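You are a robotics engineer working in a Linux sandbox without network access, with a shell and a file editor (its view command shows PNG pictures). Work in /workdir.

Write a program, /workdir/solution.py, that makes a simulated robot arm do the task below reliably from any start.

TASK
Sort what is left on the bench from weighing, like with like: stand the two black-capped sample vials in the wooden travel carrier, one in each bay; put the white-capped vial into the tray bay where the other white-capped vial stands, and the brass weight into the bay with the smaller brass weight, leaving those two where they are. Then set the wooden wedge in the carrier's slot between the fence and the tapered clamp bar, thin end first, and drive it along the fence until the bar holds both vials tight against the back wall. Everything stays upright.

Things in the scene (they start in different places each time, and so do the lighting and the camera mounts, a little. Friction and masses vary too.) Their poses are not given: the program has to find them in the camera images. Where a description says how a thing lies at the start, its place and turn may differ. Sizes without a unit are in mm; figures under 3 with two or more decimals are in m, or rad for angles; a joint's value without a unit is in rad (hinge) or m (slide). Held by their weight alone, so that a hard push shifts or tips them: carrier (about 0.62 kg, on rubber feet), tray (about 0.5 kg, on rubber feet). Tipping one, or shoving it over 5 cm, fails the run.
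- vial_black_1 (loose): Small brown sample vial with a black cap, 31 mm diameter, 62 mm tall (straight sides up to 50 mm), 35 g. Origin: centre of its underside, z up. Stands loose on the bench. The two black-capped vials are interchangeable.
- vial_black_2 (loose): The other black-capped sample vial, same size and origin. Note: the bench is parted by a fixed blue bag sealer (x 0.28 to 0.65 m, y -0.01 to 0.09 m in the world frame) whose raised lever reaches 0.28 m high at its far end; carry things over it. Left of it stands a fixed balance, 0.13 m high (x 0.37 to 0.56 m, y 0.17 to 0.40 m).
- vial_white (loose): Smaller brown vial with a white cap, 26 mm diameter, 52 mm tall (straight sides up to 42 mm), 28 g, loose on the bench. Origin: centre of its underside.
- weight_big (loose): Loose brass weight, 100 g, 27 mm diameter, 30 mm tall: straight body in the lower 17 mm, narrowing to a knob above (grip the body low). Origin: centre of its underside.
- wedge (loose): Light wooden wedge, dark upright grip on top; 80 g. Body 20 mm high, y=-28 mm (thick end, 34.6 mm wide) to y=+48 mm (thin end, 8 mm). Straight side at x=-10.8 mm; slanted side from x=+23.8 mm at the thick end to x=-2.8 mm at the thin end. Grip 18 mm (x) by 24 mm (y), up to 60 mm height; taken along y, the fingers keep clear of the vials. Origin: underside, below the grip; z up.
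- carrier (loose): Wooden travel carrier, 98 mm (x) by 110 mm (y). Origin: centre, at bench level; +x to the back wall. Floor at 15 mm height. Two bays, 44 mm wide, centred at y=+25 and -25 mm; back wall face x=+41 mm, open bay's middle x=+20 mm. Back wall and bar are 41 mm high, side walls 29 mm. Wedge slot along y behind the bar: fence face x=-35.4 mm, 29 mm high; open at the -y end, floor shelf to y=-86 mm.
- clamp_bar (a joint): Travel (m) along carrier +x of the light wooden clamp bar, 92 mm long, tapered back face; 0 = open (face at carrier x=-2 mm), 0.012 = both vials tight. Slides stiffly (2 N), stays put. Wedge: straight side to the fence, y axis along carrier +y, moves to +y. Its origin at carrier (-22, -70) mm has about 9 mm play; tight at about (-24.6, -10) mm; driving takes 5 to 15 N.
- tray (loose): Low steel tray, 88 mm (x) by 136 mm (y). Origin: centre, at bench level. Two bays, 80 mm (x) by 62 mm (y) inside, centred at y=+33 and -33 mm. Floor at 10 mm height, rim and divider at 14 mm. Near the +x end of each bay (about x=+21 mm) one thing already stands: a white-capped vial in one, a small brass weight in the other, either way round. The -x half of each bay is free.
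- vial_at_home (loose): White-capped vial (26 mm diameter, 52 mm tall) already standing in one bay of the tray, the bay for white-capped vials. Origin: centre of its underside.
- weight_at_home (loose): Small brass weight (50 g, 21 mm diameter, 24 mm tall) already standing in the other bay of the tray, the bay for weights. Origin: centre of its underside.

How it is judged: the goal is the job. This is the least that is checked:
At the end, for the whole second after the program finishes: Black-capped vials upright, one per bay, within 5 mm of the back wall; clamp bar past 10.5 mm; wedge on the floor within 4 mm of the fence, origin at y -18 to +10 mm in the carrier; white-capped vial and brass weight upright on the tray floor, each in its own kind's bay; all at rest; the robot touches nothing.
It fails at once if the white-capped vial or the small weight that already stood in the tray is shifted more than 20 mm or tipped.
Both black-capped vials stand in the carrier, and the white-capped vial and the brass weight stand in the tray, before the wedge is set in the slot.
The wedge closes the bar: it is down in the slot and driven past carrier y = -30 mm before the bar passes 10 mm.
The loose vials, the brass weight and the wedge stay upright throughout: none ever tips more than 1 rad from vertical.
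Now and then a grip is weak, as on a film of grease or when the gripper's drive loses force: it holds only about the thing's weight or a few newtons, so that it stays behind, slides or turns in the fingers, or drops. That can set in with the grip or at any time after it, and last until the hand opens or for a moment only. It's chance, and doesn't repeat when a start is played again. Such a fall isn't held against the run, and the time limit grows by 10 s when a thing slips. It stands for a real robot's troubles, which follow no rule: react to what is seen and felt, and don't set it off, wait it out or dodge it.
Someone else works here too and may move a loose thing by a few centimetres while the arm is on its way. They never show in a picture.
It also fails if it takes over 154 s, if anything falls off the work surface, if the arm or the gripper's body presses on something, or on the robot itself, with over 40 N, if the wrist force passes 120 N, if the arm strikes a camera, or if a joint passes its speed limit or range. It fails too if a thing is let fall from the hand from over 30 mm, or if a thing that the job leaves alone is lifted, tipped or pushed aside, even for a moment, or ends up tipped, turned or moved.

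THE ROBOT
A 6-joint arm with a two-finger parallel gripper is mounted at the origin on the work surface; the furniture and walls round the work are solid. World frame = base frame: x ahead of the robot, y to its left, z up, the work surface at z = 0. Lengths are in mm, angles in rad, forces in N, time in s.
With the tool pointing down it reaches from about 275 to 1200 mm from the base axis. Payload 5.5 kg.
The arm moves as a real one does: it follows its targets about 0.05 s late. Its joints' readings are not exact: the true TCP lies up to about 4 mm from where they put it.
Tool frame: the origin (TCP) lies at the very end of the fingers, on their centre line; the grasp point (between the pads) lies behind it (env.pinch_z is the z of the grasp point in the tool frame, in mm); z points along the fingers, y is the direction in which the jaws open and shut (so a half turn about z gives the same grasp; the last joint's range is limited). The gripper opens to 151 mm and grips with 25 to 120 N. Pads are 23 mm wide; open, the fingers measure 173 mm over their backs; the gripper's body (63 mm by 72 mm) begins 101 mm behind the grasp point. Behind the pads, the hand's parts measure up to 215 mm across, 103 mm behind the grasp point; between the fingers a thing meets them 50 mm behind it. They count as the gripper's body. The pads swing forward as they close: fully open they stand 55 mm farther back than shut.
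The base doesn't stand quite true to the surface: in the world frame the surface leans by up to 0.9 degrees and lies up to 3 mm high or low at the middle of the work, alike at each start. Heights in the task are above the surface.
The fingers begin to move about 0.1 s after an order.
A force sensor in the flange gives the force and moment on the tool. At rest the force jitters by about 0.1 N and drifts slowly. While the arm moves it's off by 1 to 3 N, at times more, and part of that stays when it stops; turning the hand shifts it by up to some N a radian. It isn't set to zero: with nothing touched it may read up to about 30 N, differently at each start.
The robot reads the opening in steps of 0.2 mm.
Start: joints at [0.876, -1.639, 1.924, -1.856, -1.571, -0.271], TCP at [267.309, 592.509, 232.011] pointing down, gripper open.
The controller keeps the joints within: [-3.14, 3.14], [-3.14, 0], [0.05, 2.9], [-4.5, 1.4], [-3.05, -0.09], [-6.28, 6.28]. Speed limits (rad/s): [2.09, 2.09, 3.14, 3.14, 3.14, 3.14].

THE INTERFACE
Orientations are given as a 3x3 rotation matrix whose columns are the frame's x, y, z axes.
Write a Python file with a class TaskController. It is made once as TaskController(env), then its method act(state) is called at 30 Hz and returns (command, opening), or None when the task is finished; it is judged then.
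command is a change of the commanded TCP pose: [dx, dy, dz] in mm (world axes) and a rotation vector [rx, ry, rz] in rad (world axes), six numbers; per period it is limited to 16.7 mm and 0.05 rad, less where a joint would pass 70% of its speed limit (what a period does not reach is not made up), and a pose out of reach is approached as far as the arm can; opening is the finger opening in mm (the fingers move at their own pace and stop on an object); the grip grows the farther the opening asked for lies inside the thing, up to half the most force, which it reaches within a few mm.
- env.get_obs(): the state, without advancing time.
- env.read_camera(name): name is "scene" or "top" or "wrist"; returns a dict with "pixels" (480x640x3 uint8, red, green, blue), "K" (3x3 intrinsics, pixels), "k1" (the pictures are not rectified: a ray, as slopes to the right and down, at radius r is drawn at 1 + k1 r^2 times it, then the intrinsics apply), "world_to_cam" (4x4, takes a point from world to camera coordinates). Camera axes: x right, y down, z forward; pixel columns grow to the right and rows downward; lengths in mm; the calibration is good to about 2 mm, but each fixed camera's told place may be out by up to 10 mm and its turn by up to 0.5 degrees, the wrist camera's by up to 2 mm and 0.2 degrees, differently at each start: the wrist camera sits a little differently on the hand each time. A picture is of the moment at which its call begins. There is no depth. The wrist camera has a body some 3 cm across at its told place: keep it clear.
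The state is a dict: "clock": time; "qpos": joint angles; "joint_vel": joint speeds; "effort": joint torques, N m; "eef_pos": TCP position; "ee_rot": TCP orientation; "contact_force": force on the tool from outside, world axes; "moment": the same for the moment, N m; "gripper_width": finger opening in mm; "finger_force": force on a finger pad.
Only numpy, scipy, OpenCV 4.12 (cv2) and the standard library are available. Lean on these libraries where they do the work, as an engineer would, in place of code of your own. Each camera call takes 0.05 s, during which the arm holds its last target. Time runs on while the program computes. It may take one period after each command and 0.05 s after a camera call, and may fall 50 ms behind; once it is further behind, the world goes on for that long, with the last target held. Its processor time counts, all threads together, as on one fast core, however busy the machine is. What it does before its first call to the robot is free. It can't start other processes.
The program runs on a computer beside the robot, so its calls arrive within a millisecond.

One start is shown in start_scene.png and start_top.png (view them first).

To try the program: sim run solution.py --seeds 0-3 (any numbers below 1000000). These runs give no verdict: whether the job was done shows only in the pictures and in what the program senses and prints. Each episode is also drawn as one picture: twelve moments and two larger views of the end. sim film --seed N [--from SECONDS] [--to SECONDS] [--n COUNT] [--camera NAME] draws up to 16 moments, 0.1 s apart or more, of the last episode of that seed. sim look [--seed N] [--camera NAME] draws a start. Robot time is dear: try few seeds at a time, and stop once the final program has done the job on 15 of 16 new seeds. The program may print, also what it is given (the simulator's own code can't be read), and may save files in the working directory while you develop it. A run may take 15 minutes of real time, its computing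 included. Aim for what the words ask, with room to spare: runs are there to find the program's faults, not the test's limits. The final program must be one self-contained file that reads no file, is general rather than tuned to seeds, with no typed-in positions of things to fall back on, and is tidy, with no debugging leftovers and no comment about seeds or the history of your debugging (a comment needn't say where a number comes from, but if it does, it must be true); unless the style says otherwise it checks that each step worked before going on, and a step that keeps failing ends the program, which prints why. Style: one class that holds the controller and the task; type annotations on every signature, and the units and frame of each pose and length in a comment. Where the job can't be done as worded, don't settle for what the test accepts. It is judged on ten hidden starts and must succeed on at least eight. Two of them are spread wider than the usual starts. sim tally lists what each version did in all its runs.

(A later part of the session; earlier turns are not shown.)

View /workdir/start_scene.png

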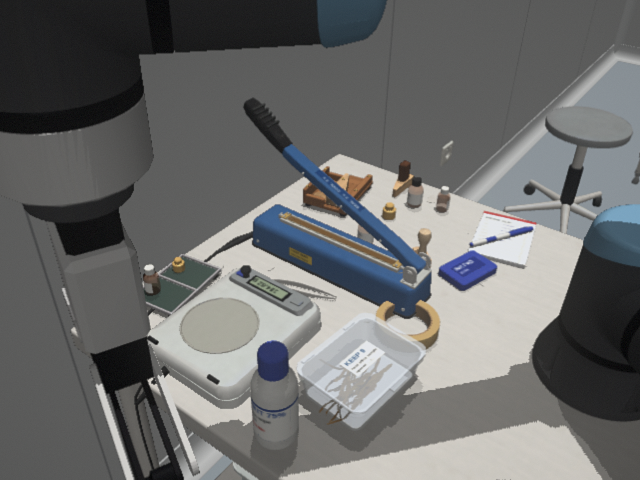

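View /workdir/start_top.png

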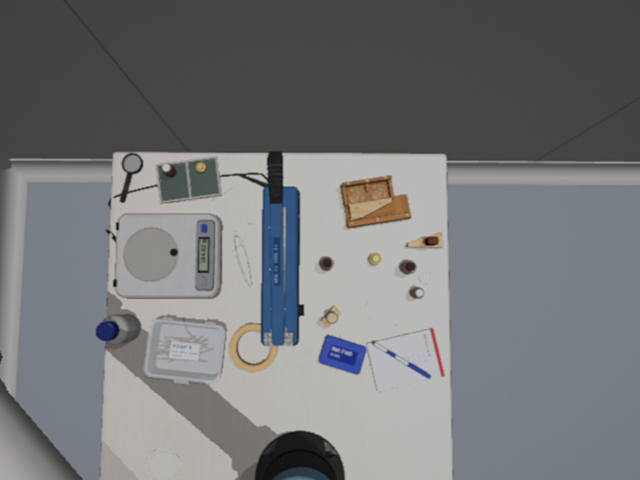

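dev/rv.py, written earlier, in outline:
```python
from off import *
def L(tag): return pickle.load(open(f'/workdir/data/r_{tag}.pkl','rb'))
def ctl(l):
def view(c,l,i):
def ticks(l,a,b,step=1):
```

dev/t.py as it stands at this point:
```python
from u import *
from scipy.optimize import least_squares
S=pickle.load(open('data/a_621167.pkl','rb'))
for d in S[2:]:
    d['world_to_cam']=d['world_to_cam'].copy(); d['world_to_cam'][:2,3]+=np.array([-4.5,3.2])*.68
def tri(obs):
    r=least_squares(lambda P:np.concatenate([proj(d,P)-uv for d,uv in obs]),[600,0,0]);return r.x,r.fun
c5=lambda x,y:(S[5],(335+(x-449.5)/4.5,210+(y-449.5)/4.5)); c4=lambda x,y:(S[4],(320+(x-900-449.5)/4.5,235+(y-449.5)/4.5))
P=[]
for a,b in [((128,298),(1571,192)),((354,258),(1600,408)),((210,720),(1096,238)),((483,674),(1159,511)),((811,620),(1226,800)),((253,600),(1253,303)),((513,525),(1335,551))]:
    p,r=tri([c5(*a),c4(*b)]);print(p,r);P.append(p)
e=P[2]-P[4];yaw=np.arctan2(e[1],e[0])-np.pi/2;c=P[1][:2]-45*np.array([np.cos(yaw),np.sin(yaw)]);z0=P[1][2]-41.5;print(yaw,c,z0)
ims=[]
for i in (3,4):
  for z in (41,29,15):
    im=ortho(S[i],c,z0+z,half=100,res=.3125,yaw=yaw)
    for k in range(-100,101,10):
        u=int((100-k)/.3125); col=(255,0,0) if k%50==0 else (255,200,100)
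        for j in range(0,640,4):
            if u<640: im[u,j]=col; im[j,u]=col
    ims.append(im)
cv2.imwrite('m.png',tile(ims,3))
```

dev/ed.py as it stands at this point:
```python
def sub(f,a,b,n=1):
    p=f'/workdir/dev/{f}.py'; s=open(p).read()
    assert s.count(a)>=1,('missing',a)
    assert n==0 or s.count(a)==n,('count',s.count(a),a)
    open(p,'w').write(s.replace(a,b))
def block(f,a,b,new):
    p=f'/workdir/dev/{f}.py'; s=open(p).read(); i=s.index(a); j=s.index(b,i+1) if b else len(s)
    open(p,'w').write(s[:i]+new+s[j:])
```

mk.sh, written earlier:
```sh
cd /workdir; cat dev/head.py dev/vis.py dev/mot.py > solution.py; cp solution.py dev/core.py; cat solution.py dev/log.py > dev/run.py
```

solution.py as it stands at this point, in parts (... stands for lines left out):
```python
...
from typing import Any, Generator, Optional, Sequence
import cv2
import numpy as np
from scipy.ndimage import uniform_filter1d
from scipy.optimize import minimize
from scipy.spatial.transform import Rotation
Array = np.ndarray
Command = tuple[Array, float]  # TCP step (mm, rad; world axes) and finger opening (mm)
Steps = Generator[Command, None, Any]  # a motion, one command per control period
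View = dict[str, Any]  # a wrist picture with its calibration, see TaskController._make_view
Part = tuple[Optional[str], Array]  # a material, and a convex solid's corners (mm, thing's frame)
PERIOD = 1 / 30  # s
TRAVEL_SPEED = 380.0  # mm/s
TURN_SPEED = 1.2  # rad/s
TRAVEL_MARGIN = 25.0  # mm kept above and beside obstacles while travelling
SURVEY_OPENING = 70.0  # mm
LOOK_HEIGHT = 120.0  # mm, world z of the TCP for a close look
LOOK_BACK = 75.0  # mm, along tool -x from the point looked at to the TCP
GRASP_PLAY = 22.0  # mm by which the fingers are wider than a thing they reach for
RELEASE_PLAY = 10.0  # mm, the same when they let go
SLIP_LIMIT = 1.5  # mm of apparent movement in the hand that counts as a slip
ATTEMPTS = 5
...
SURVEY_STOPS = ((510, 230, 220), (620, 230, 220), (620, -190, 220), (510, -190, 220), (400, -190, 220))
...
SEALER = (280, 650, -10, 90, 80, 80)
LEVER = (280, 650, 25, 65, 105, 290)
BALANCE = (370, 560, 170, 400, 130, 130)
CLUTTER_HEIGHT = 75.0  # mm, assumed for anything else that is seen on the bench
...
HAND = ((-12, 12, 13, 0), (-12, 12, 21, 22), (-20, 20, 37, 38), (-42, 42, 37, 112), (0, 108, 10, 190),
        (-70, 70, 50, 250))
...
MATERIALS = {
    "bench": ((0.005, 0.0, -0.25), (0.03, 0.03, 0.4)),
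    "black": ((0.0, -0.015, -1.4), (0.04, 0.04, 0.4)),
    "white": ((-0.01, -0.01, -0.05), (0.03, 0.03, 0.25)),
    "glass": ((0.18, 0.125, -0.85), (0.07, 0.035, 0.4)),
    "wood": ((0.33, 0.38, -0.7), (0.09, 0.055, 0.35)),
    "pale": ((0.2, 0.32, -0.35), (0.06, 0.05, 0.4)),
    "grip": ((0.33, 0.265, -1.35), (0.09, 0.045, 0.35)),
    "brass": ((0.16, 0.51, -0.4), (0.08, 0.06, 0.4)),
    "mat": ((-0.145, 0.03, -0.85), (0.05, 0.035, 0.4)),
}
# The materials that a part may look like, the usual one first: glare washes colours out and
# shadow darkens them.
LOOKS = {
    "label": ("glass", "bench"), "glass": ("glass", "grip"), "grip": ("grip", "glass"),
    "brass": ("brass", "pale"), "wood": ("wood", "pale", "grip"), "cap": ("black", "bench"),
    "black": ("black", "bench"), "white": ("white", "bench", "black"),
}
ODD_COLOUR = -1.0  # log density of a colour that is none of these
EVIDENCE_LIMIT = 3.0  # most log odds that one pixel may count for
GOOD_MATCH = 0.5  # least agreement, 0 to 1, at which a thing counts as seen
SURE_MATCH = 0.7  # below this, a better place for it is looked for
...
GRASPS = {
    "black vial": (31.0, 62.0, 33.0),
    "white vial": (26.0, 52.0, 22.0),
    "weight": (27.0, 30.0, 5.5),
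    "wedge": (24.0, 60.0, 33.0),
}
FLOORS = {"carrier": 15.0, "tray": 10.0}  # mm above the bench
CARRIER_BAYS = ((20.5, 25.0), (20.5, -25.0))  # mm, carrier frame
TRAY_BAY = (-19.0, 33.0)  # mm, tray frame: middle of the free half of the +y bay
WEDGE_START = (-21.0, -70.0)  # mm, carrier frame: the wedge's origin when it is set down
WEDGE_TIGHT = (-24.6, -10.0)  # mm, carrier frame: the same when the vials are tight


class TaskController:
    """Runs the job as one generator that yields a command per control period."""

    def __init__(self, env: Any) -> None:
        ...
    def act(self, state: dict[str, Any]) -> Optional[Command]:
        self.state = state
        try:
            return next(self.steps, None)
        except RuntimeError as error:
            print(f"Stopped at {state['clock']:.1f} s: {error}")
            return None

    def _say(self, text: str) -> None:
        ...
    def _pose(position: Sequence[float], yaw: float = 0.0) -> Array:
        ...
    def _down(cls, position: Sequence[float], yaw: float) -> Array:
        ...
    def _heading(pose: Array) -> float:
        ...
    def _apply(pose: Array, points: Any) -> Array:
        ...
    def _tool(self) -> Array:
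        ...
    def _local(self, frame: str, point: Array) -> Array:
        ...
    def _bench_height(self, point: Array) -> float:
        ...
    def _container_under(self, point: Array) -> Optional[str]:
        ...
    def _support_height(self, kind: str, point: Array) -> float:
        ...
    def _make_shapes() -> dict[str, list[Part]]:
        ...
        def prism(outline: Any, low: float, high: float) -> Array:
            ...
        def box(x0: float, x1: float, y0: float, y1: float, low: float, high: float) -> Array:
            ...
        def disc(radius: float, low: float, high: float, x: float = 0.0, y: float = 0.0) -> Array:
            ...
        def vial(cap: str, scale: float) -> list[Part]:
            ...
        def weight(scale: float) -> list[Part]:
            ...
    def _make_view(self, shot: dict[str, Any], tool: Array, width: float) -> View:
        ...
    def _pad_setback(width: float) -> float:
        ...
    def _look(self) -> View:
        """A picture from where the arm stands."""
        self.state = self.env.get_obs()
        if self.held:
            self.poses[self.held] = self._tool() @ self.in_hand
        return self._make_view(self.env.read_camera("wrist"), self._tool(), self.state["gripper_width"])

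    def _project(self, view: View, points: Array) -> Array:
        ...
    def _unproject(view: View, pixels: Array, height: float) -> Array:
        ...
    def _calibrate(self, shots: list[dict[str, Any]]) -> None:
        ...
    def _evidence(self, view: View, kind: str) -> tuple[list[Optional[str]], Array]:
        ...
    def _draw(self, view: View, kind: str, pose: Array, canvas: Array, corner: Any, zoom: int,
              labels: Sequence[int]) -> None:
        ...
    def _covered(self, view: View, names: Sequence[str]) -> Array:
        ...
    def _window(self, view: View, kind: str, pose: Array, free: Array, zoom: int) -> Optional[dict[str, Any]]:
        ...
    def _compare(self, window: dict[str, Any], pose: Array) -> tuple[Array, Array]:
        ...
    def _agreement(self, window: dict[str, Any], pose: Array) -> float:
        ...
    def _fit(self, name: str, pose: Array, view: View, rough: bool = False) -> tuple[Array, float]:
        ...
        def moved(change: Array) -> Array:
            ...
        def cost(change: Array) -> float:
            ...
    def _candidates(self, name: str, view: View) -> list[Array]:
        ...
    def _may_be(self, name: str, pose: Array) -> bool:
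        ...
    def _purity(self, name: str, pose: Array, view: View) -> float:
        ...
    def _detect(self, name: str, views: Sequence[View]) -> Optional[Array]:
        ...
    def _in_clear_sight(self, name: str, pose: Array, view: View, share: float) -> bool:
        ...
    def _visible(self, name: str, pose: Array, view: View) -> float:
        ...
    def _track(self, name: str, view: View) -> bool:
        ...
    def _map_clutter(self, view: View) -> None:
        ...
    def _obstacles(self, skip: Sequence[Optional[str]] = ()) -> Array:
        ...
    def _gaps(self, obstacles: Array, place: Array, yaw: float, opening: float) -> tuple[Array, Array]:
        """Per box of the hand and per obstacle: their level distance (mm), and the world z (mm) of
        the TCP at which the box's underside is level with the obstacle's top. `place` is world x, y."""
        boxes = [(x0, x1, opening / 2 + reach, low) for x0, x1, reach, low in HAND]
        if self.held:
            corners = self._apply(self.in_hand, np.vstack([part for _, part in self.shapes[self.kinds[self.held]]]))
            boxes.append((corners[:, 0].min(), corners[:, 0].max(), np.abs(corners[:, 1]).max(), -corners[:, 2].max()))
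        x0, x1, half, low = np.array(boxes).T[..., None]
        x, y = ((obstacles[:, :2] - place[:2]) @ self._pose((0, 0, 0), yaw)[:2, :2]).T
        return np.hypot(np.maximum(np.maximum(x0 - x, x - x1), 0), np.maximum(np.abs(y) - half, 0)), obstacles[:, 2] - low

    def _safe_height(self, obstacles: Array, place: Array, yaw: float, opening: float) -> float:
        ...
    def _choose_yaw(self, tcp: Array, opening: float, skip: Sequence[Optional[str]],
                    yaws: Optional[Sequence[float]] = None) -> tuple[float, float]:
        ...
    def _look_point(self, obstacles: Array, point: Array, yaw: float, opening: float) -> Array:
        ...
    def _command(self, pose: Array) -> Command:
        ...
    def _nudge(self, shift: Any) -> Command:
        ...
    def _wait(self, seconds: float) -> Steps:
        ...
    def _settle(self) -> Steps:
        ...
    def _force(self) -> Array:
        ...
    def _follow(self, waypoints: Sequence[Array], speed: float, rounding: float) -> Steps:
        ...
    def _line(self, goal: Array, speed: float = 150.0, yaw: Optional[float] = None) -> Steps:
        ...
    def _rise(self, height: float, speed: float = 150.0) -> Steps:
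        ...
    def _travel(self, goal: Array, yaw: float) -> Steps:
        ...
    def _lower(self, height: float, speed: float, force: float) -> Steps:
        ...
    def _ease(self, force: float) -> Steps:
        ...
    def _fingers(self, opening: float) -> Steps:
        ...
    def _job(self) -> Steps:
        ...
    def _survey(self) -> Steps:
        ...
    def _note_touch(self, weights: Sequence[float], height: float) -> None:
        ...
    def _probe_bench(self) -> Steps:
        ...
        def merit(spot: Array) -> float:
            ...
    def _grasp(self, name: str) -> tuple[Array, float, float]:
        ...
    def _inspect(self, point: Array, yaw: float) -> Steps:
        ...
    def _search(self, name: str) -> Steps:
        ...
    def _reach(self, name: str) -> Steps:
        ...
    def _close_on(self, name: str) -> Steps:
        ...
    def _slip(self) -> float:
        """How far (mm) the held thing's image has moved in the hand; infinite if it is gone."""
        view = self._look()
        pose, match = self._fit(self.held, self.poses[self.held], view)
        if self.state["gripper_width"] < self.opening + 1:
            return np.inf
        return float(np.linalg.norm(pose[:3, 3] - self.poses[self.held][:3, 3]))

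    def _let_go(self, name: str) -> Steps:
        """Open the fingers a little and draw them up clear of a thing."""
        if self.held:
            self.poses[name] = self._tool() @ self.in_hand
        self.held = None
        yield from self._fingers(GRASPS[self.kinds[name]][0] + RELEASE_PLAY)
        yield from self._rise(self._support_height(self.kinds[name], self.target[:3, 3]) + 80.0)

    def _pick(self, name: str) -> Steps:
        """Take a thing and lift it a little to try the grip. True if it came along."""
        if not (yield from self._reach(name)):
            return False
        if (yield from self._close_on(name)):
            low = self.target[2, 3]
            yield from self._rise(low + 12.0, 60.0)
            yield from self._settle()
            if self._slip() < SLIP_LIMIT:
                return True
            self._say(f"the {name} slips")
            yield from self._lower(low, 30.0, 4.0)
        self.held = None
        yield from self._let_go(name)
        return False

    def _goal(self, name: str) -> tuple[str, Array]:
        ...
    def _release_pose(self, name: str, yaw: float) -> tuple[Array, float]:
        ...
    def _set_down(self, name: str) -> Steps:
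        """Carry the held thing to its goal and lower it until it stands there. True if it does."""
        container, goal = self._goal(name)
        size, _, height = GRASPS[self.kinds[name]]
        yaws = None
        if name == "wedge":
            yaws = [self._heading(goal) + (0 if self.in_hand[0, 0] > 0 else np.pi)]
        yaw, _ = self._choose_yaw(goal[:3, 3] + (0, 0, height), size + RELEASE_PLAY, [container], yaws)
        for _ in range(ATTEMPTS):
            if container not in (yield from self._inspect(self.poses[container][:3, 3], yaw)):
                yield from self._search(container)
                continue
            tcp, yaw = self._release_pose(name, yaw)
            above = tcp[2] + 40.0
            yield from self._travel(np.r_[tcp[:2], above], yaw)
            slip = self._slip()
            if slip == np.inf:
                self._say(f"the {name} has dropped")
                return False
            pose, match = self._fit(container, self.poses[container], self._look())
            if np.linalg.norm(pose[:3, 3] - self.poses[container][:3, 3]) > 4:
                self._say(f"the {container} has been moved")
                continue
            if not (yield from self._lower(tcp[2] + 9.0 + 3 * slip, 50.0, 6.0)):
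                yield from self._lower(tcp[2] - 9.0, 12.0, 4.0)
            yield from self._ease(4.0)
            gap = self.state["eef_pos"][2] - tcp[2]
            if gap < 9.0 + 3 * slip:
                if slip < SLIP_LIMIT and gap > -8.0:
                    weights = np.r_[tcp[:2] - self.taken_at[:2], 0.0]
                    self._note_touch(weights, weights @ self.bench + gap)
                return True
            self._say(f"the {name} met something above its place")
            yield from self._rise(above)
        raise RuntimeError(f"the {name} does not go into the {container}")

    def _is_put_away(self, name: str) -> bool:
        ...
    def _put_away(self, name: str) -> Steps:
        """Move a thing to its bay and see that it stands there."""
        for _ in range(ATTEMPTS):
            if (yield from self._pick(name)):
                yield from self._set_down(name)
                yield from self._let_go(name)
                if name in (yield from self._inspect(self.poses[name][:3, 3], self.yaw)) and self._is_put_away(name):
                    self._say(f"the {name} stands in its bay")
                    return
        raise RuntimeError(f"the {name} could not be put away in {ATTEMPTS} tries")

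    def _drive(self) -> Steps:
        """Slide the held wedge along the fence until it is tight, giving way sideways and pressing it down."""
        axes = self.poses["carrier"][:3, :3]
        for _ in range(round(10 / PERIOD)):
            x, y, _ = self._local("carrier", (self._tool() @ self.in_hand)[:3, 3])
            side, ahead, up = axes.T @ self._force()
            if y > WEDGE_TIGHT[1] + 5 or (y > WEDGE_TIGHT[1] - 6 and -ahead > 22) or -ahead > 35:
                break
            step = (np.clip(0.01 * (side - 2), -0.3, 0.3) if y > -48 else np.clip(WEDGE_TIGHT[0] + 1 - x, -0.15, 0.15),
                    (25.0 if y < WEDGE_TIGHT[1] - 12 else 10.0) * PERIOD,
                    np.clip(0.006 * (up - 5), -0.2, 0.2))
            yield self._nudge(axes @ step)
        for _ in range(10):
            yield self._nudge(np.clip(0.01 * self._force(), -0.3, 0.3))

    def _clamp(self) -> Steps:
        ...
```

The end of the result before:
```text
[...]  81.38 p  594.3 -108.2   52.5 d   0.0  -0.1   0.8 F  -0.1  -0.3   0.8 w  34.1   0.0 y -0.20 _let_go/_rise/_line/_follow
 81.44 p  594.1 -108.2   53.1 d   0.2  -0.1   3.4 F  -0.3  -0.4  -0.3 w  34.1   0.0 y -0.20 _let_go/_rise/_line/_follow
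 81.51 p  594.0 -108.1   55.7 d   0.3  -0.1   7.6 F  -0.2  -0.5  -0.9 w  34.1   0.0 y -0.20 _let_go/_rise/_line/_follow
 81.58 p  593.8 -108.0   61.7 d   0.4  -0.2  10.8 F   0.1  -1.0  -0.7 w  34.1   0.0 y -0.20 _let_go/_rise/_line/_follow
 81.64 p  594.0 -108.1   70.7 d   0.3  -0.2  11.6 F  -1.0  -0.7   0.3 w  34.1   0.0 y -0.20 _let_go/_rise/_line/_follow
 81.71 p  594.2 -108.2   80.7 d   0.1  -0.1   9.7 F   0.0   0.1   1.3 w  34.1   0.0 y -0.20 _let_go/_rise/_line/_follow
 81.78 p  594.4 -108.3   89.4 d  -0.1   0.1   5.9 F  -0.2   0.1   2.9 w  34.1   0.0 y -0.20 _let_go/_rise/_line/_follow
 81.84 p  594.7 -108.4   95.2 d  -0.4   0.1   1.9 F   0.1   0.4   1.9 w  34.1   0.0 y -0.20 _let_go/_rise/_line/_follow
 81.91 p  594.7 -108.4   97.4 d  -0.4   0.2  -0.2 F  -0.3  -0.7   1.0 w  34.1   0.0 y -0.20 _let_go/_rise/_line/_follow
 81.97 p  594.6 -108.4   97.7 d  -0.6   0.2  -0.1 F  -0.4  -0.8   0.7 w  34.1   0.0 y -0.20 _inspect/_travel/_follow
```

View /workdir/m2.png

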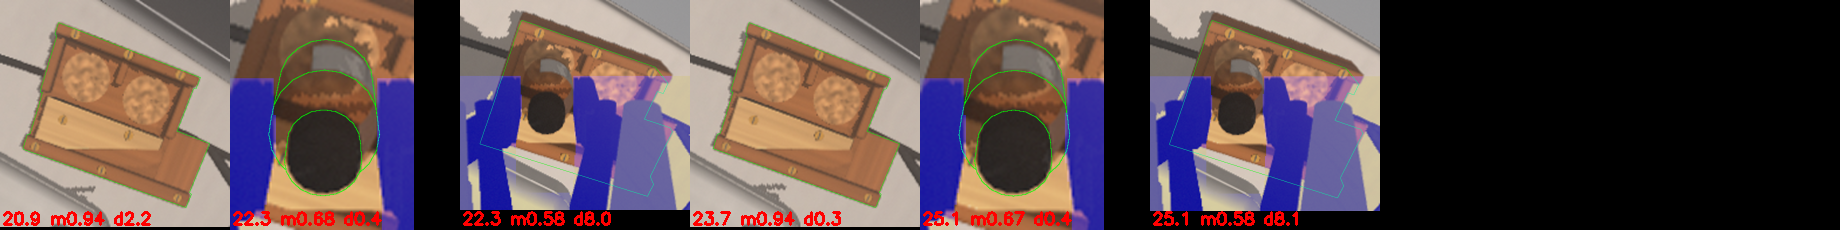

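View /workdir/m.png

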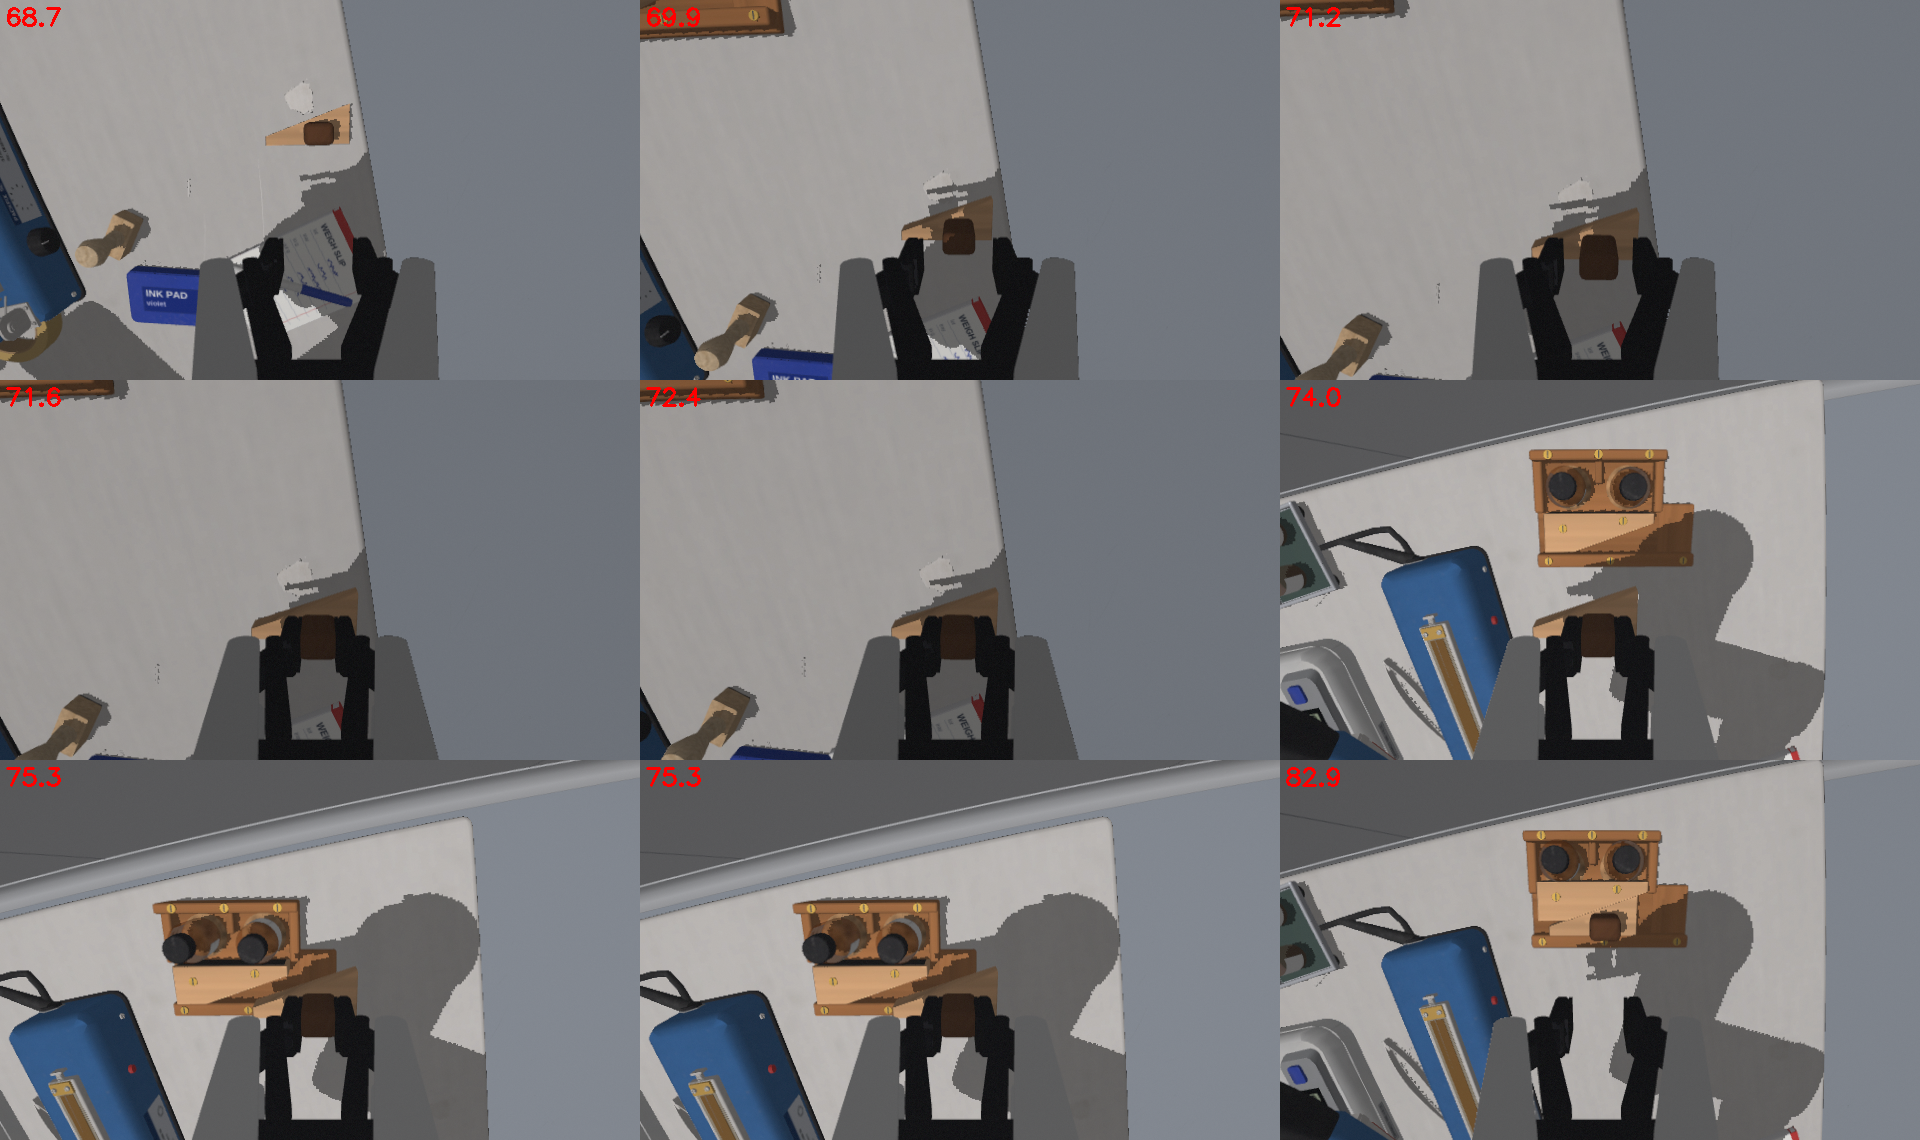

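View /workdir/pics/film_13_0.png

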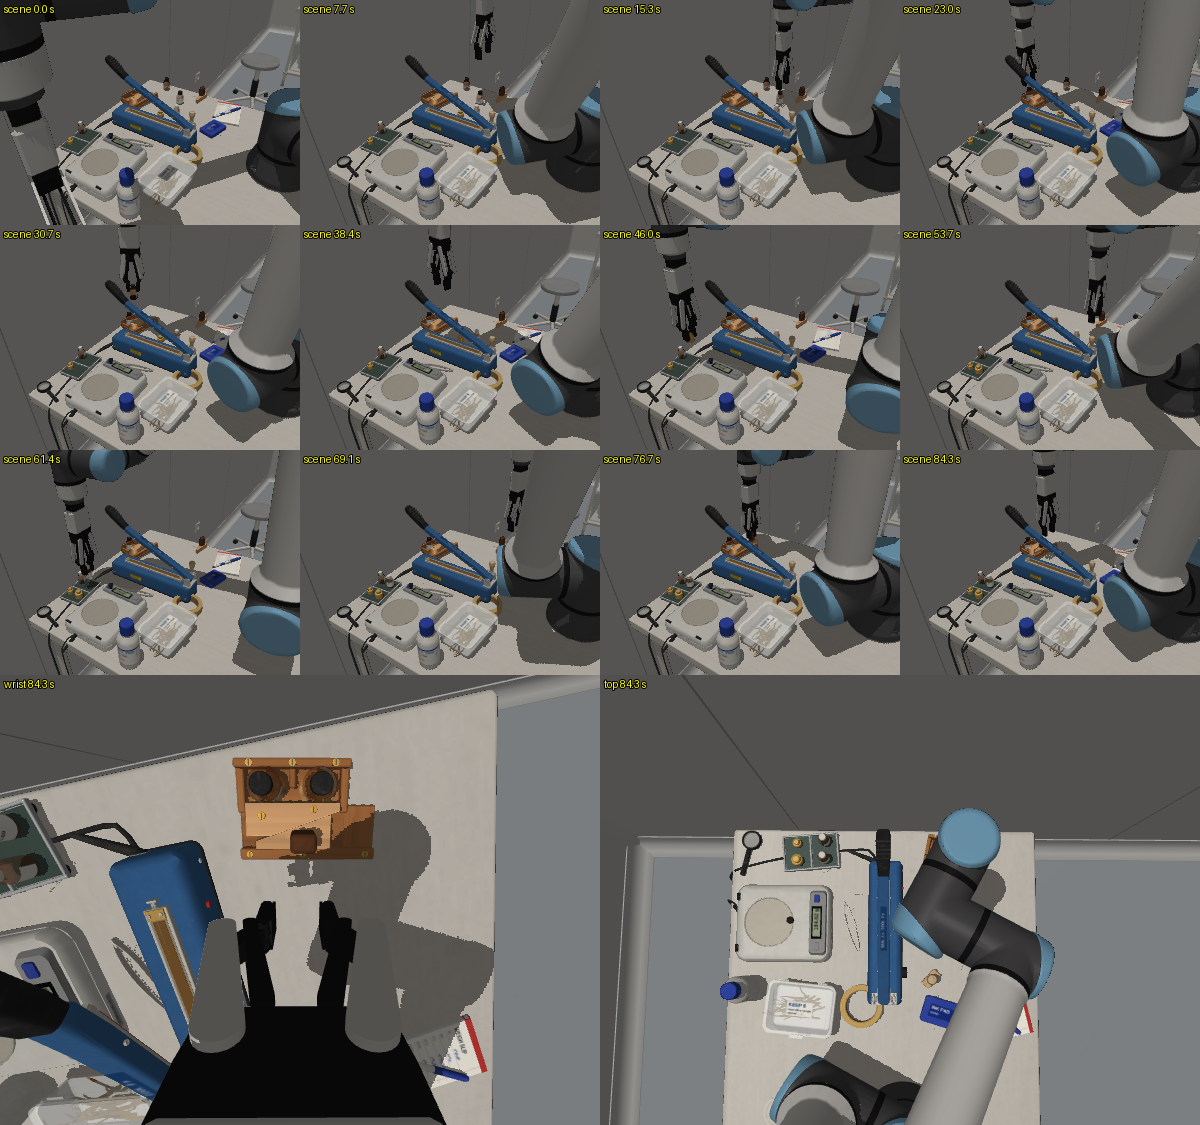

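```bash
cd /workdir; cat > dev/t.py <<'E'
from rv import *
l=L(sys.argv[1]); c=ctl(l)
for i,nm,p0,p,m,held in l['fits']:
    t=l['shots'][i]['st']['clock']
    if nm=='carrier' or (nm=='wedge' and t>70): print(round(t,1),nm,p[:3,3],round(c._heading(p),3),round(m,2))
    if nm=='carrier': P=p; I=i
d=l['shots'][I]; d=dict(d); d['world_to_cam']=d['world_to_cam'].copy(); d['world_to_cam'][:3,3]+=l['shift']
ims=[]
for z in (41,35,75):
    im=ortho(d,P[:2,3],P[2,3]+z,half=100,res=.3125,yaw=c._heading(P))
    for k in range(-100,101,10):
        u=int((100-k)/.3125); col=(255,0,0) if k%50==0 else (255,200,100)
        for j in range(0,640,4):
            if u<640: im[u,j]=col; im[j,u]=col
    ims.append(im)
cv2.imwrite('m.png',tile(ims,3))
E
python3 dev/t.py 39022
```

View /workdir/m.png

```text
7.2 carrier [ 619.52 -107.74    0.  ] -0.193 0.95
19.6 carrier [ 620.11 -108.78   -1.03] -0.196 0.95
20.8 carrier [ 617.91 -108.95   -1.03] -0.197 0.85
24.1 carrier [ 619.9  -109.24    2.88] -0.196 0.92
31.2 carrier [ 619.17 -108.84    2.87] -0.198 0.94
32.7 carrier [ 619.42 -108.17    2.87] -0.186 0.94
36.4 carrier [ 619.88 -108.87    2.8 ] -0.201 0.92
71.2 wedge [ 385.84 -280.18   -2.56] -0.183 0.92
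71.6 wedge [ 386.05 -279.94   -2.56] -0.179 0.94
72.4 wedge [ 385.64 -279.3     8.91] -0.183 0.94
74.0 carrier [ 620.09 -108.95    2.52] -0.2 0.91
75.3 wedge [ 586.75 -173.35   57.45] -0.201 0.92
75.3 carrier [ 619.66 -108.29    2.52] -0.196 0.92
82.9 carrier [ 620.58 -103.45    2.86] -0.198 0.89
82.9 wedge [ 595.87 -109.28   17.25] -0.178 0.8
```

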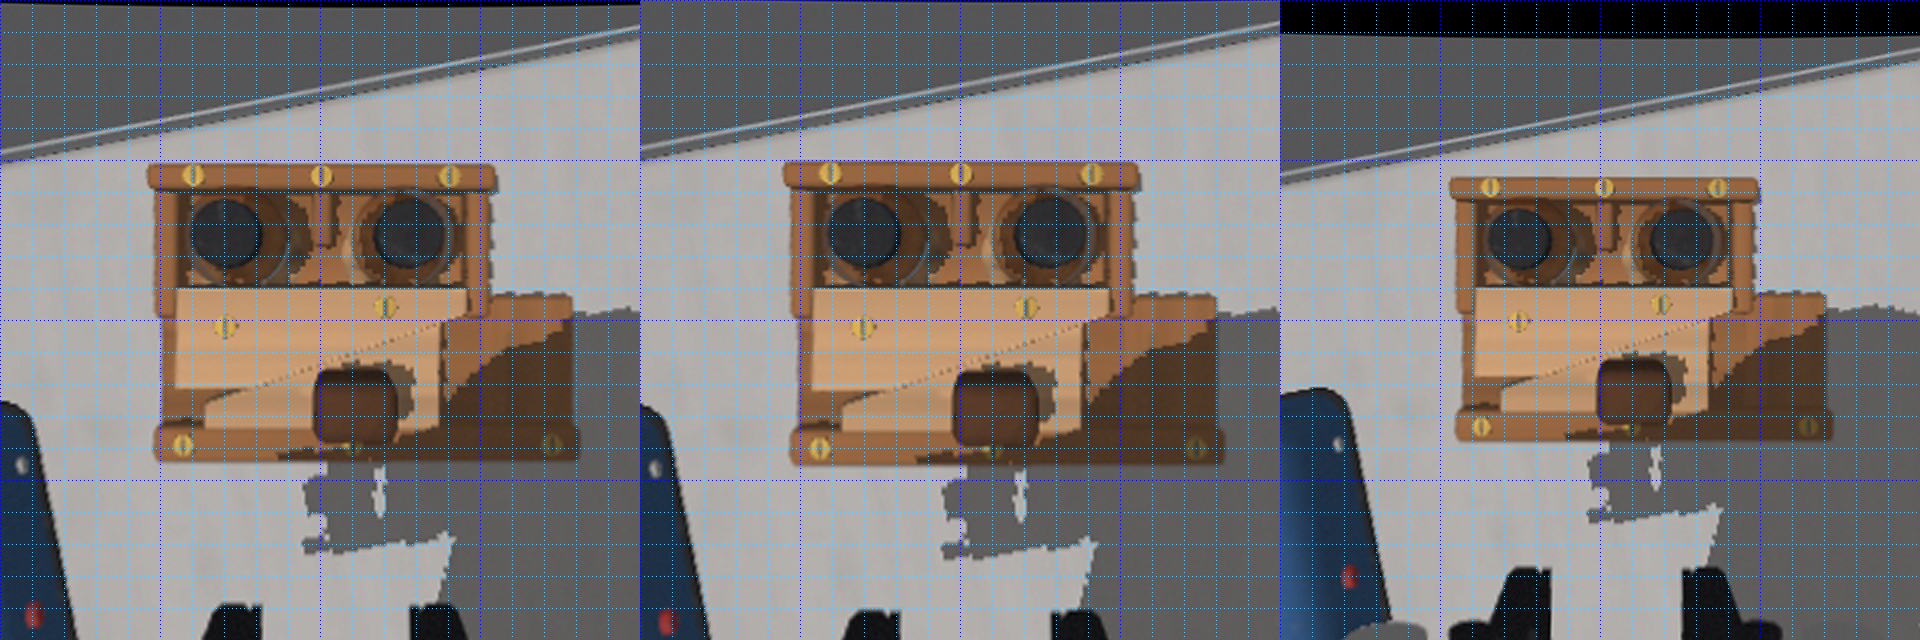

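```bash
cd /workdir/dev; python3 - <<'E'
from ed import *
sub('head','''"wood": ("wood", "pale", "grip"),''','''"wood": ("wood", "pale", "grip", "glass"),''')
sub('head','''        self.state = state
        try:''','''        self.state = state
        if self.held:
            self.poses[self.held] = self._tool() @ self.in_hand
            if state["gripper_width"] < self.opening + 1:  # the fingers have shut on nothing
                self._say(f"the {self.held} has dropped")
                self.held = None
        try:''')
sub('vis','''        if self.held:
            self.poses[self.held] = self._tool() @ self.in_hand
''','')
block('mot','    def _slip','    def _let_go','''    def _slip(self, view: View) -> float:
        """How far (mm) the held thing's image has moved in the hand; infinite if it is gone."""
        if not self.held:
            return np.inf
        pose, _ = self._fit(self.held, self.poses[self.held], view)
        return float(np.linalg.norm(pose[:3, 3] - self.poses[self.held][:3, 3]))

''')
sub('mot','''        if self.held:
            self.poses[name] = self._tool() @ self.in_hand
        self.held = None
''','''        self.held = None
''')
sub('mot','if self._slip() < SLIP_LIMIT','if self._slip(self._look()) < SLIP_LIMIT')
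sub('mot','''        self.held = None
        yield from self._let_go(name)''','''        yield from self._let_go(name)''')
block('mot','''        for _ in range(ATTEMPTS):
            if container not in''','            if not (yield from self._lower(tcp[2] + 9.0','''        doubted = None  # where the container was when it last seemed to have moved
        for _ in range(ATTEMPTS):
            seen = yield from self._inspect(self.poses[container][:3, 3], yaw)
            if not self.held:
                return False
            if container not in seen:
                yield from self._search(container)
                continue
            tcp, yaw = self._release_pose(name, yaw)
            above = tcp[2] + 40.0
            yield from self._travel(np.r_[tcp[:2], above], yaw)
            view, place = self._look(), self.poses[container][:3, 3]
            slip = self._slip(view)
            if not self.held:
                return False
            if slip > SLIP_LIMIT:
                self._say(f"the {name} has moved in the hand {slip}")
            confirmed = doubted is not None and np.linalg.norm(place - doubted) < 2
            if not confirmed and np.linalg.norm(self._fit(container, self.poses[container], view)[0][:3, 3] - place) > 5:
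                self._say(f"the {container} seems to have moved")
                doubted = place.copy()
                continue
''')
block('mot','    def _drive',None,'''    def _drive(self, press: float) -> Steps:
        """Slide the held wedge along the fence until it is tight, giving way sideways. Pressing it
        down (N) helps the carrier's feet to hold."""
        axes, floor = self.poses["carrier"][:3, :3], self.target[2, 3]
        for _ in range(round(8 / PERIOD)):
            x, y, _ = self._local("carrier", self.poses["wedge"][:3, 3])  # mm
            side, ahead, up = axes.T @ self._force()
            if y > WEDGE_TIGHT[1] + 2.5 or -ahead > 30 or not self.held \\
                    or self.state["gripper_width"] > self.grip_width + 6:
                break
            if y < WEDGE_MEETS_BAR:
                sideways = np.clip(0.3 * (WEDGE_TIGHT[0] + 1 - x), -0.15, 0.15)
            else:
                sideways = np.clip(0.015 * (side - 2), -0.2 * (x > WEDGE_TIGHT[0] - 3), 0.2)
            downward = np.clip(0.01 * (press - up), -0.2, 0.2 * (self.target[2, 3] > floor - 3))
            yield self._nudge(axes @ (sideways, (25.0 if y < WEDGE_TIGHT[1] - 10 else 12.0) * PERIOD, -downward))
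        for _ in range(8):  # take the load off before the fingers open
            yield self._nudge(np.clip(0.015 * self._force(), -0.3, 0.3))

    def _wedge_depth(self) -> float:
        """Carrier y (mm) of the wedge as last seen; minus infinity if it is not in line in the slot."""
        pose = np.linalg.inv(self.poses["carrier"]) @ self.poses["wedge"]
        in_slot = abs(pose[0, 3] - WEDGE_START[0]) < 8 and -85 < pose[1, 3] < 10 and abs(self._heading(pose)) < 0.2
        return float(pose[1, 3]) if in_slot else -np.inf

    def _clamp(self) -> Steps:
        """Set the wedge in the slot, drive it home and see that it is."""
        for attempt in range(ATTEMPTS):
            if self._wedge_depth() > -np.inf:
                ready = (yield from self._reach("wedge"))
                if not ready:
                    continue
                ready = yield from self._close_on("wedge")
            elif (yield from self._pick("wedge")):
                ready = yield from self._set_down("wedge")
            else:
                continue
            if ready:
                yield from self._drive(12.0 if attempt == 0 else 20.0)
            yield from self._let_go("wedge")
            seen = yield from self._inspect(self.poses["carrier"][:3, 3], self.yaw)
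            self._say(f"{seen} " + str([np.round(self._local("carrier", self.poses[n][:3, 3]), 1) for n in ("wedge", "black vial 1", "black vial 2")]))
            if seen >= {"carrier", "wedge"} and self._wedge_depth() > WEDGE_TIGHT[1] - 2.5:
                return
        raise RuntimeError(f"the wedge could not be driven home in {ATTEMPTS} tries")
''')
sub('head','WEDGE_TIGHT =','WEDGE_MEETS_BAR = -48.0  # mm, carrier y of its origin shortly before it touches the open bar\nWEDGE_TIGHT =')
E
sh mk.sh; cd ..; sim run dev/run.py --seeds 1-4
```

```text
seed 1: ran (57.69 s, 1.19 s of it while the program computed)
  peaks (forces smoothed over 0.04 s; joint_speed as a share of its limit): {'wrist_N': 40.56, 'joint_speed': 0.43}
  printed:
      25.9 s  the black vial 1 stands in its bay
      39.4 s  the black vial 2 has moved in the hand 1.767861481132203
      44.5 s  looking for the black vial 2
      47.5 s  looking for the black vial 2
      50.8 s  looking for the black vial 2
      54.1 s  looking for the black vial 2
    Stopped at 56.3 s: the black vial 2 could not be put away in 5 tries
    log 9059 [[391.8, -148.6, 1.0, -2.2], [126.3, 458.5, 0.0, 5.2]] [ 2.9 10.4 -1.8]
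seed 2: ran (81.56 s, 1.24 s of it while the program computed)
  peaks (forces smoothed over 0.04 s; joint_speed as a share of its limit): {'wrist_N': 37.82, 'joint_speed': 0.57}; upsets: ['vial_black_1 was moved 19 mm at 9.8 s']
  printed:
      24.4 s  the black vial 1 stands in its bay
      36.4 s  the black vial 2 stands in its bay
      49.7 s  the weight stands in its bay
      63.9 s  the white vial stands in its bay
      80.1 s  {'wedge', 'carrier', 'black vial 2', 'black vial 1'} [array([-23.7, -10. ,  14.5]), array([24.5, 23.6, 15.6]), array([ 24.5, -24.2,  15.2])]
      80.1 s  done
    log 2962 [[489.5, -85.9, 1.0, -0.2], [55.0, -122.6, 0.0, 1.3], [280.1, -12.6, 0.0, 5.9], [82.0, 352.0, 0.0, 3.3], [180.4, 391.8, 0.0, 5.6], [136.0, -58.8, 0.0, 1.9]] [20.3  4.5 -9.8]
seed 3: ran (87.35 s, 1.27 s of it while the program computed)
  peaks (forces smoothed over 0.04 s; joint_speed as a share of its limit): {'wrist_N': 37.41, 'joint_speed': 0.5}; upsets: ['vial_black_1 was moved 25 mm at 6.3 s']
  printed:
      27.8 s  the black vial 1 stands in its bay
      43.4 s  the black vial 2 stands in its bay
      57.6 s  the weight stands in its bay
      69.5 s  the white vial stands in its bay
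      85.9 s  {'black vial 2', 'black vial 1', 'carrier', 'wedge'} [array([-24.1,  -9.9,  14.4]), array([25. , 24.4, 15.5]), array([ 24.8, -24.7,  15.4])]
      85.9 s  done
    log 34135 [[441.4, -191.2, 1.0, -1.4], [210.5, 310.3, 0.0, 6.3], [266.6, 478.3, 0.0, 7.4], [129.6, 122.7, 0.0, 6.3], [190.0, -47.4, 0.0, 3.1], [123.8, 341.2, 0.0, 2.7]] [ 22.2   3.6 -10.6]
seed 4: ran (52.23 s, 1.11 s of it while the program computed)
  peaks (forces smoothed over 0.04 s; joint_speed as a share of its limit): {'wrist_N': 29.54, 'joint_speed': 0.55}
  printed:
      25.6 s  looking for the black vial 1
      38.9 s  looking for the black vial 1
    Stopped at 50.8 s: the black vial 1 could not be put away in 5 tries
    log 87682 [[506.2, -103.0, 1.0, 0.0], [250.1, 30.6, 0.0, 5.2], [-1.8, -0.2, 0.0, 0.6], [-1.2, -0.0, 0.0, 0.6]] [19.4  2.4 -9.6]
seed 1 drawn, picture: /workdir/pics/film_17_1.png
seed 2 drawn, picture: /workdir/pics/film_17_2.png
seed 3 drawn, picture: /workdir/pics/film_17_3.png
seed 4 drawn, picture: /workdir/pics/film_17_4.png
4 run
```

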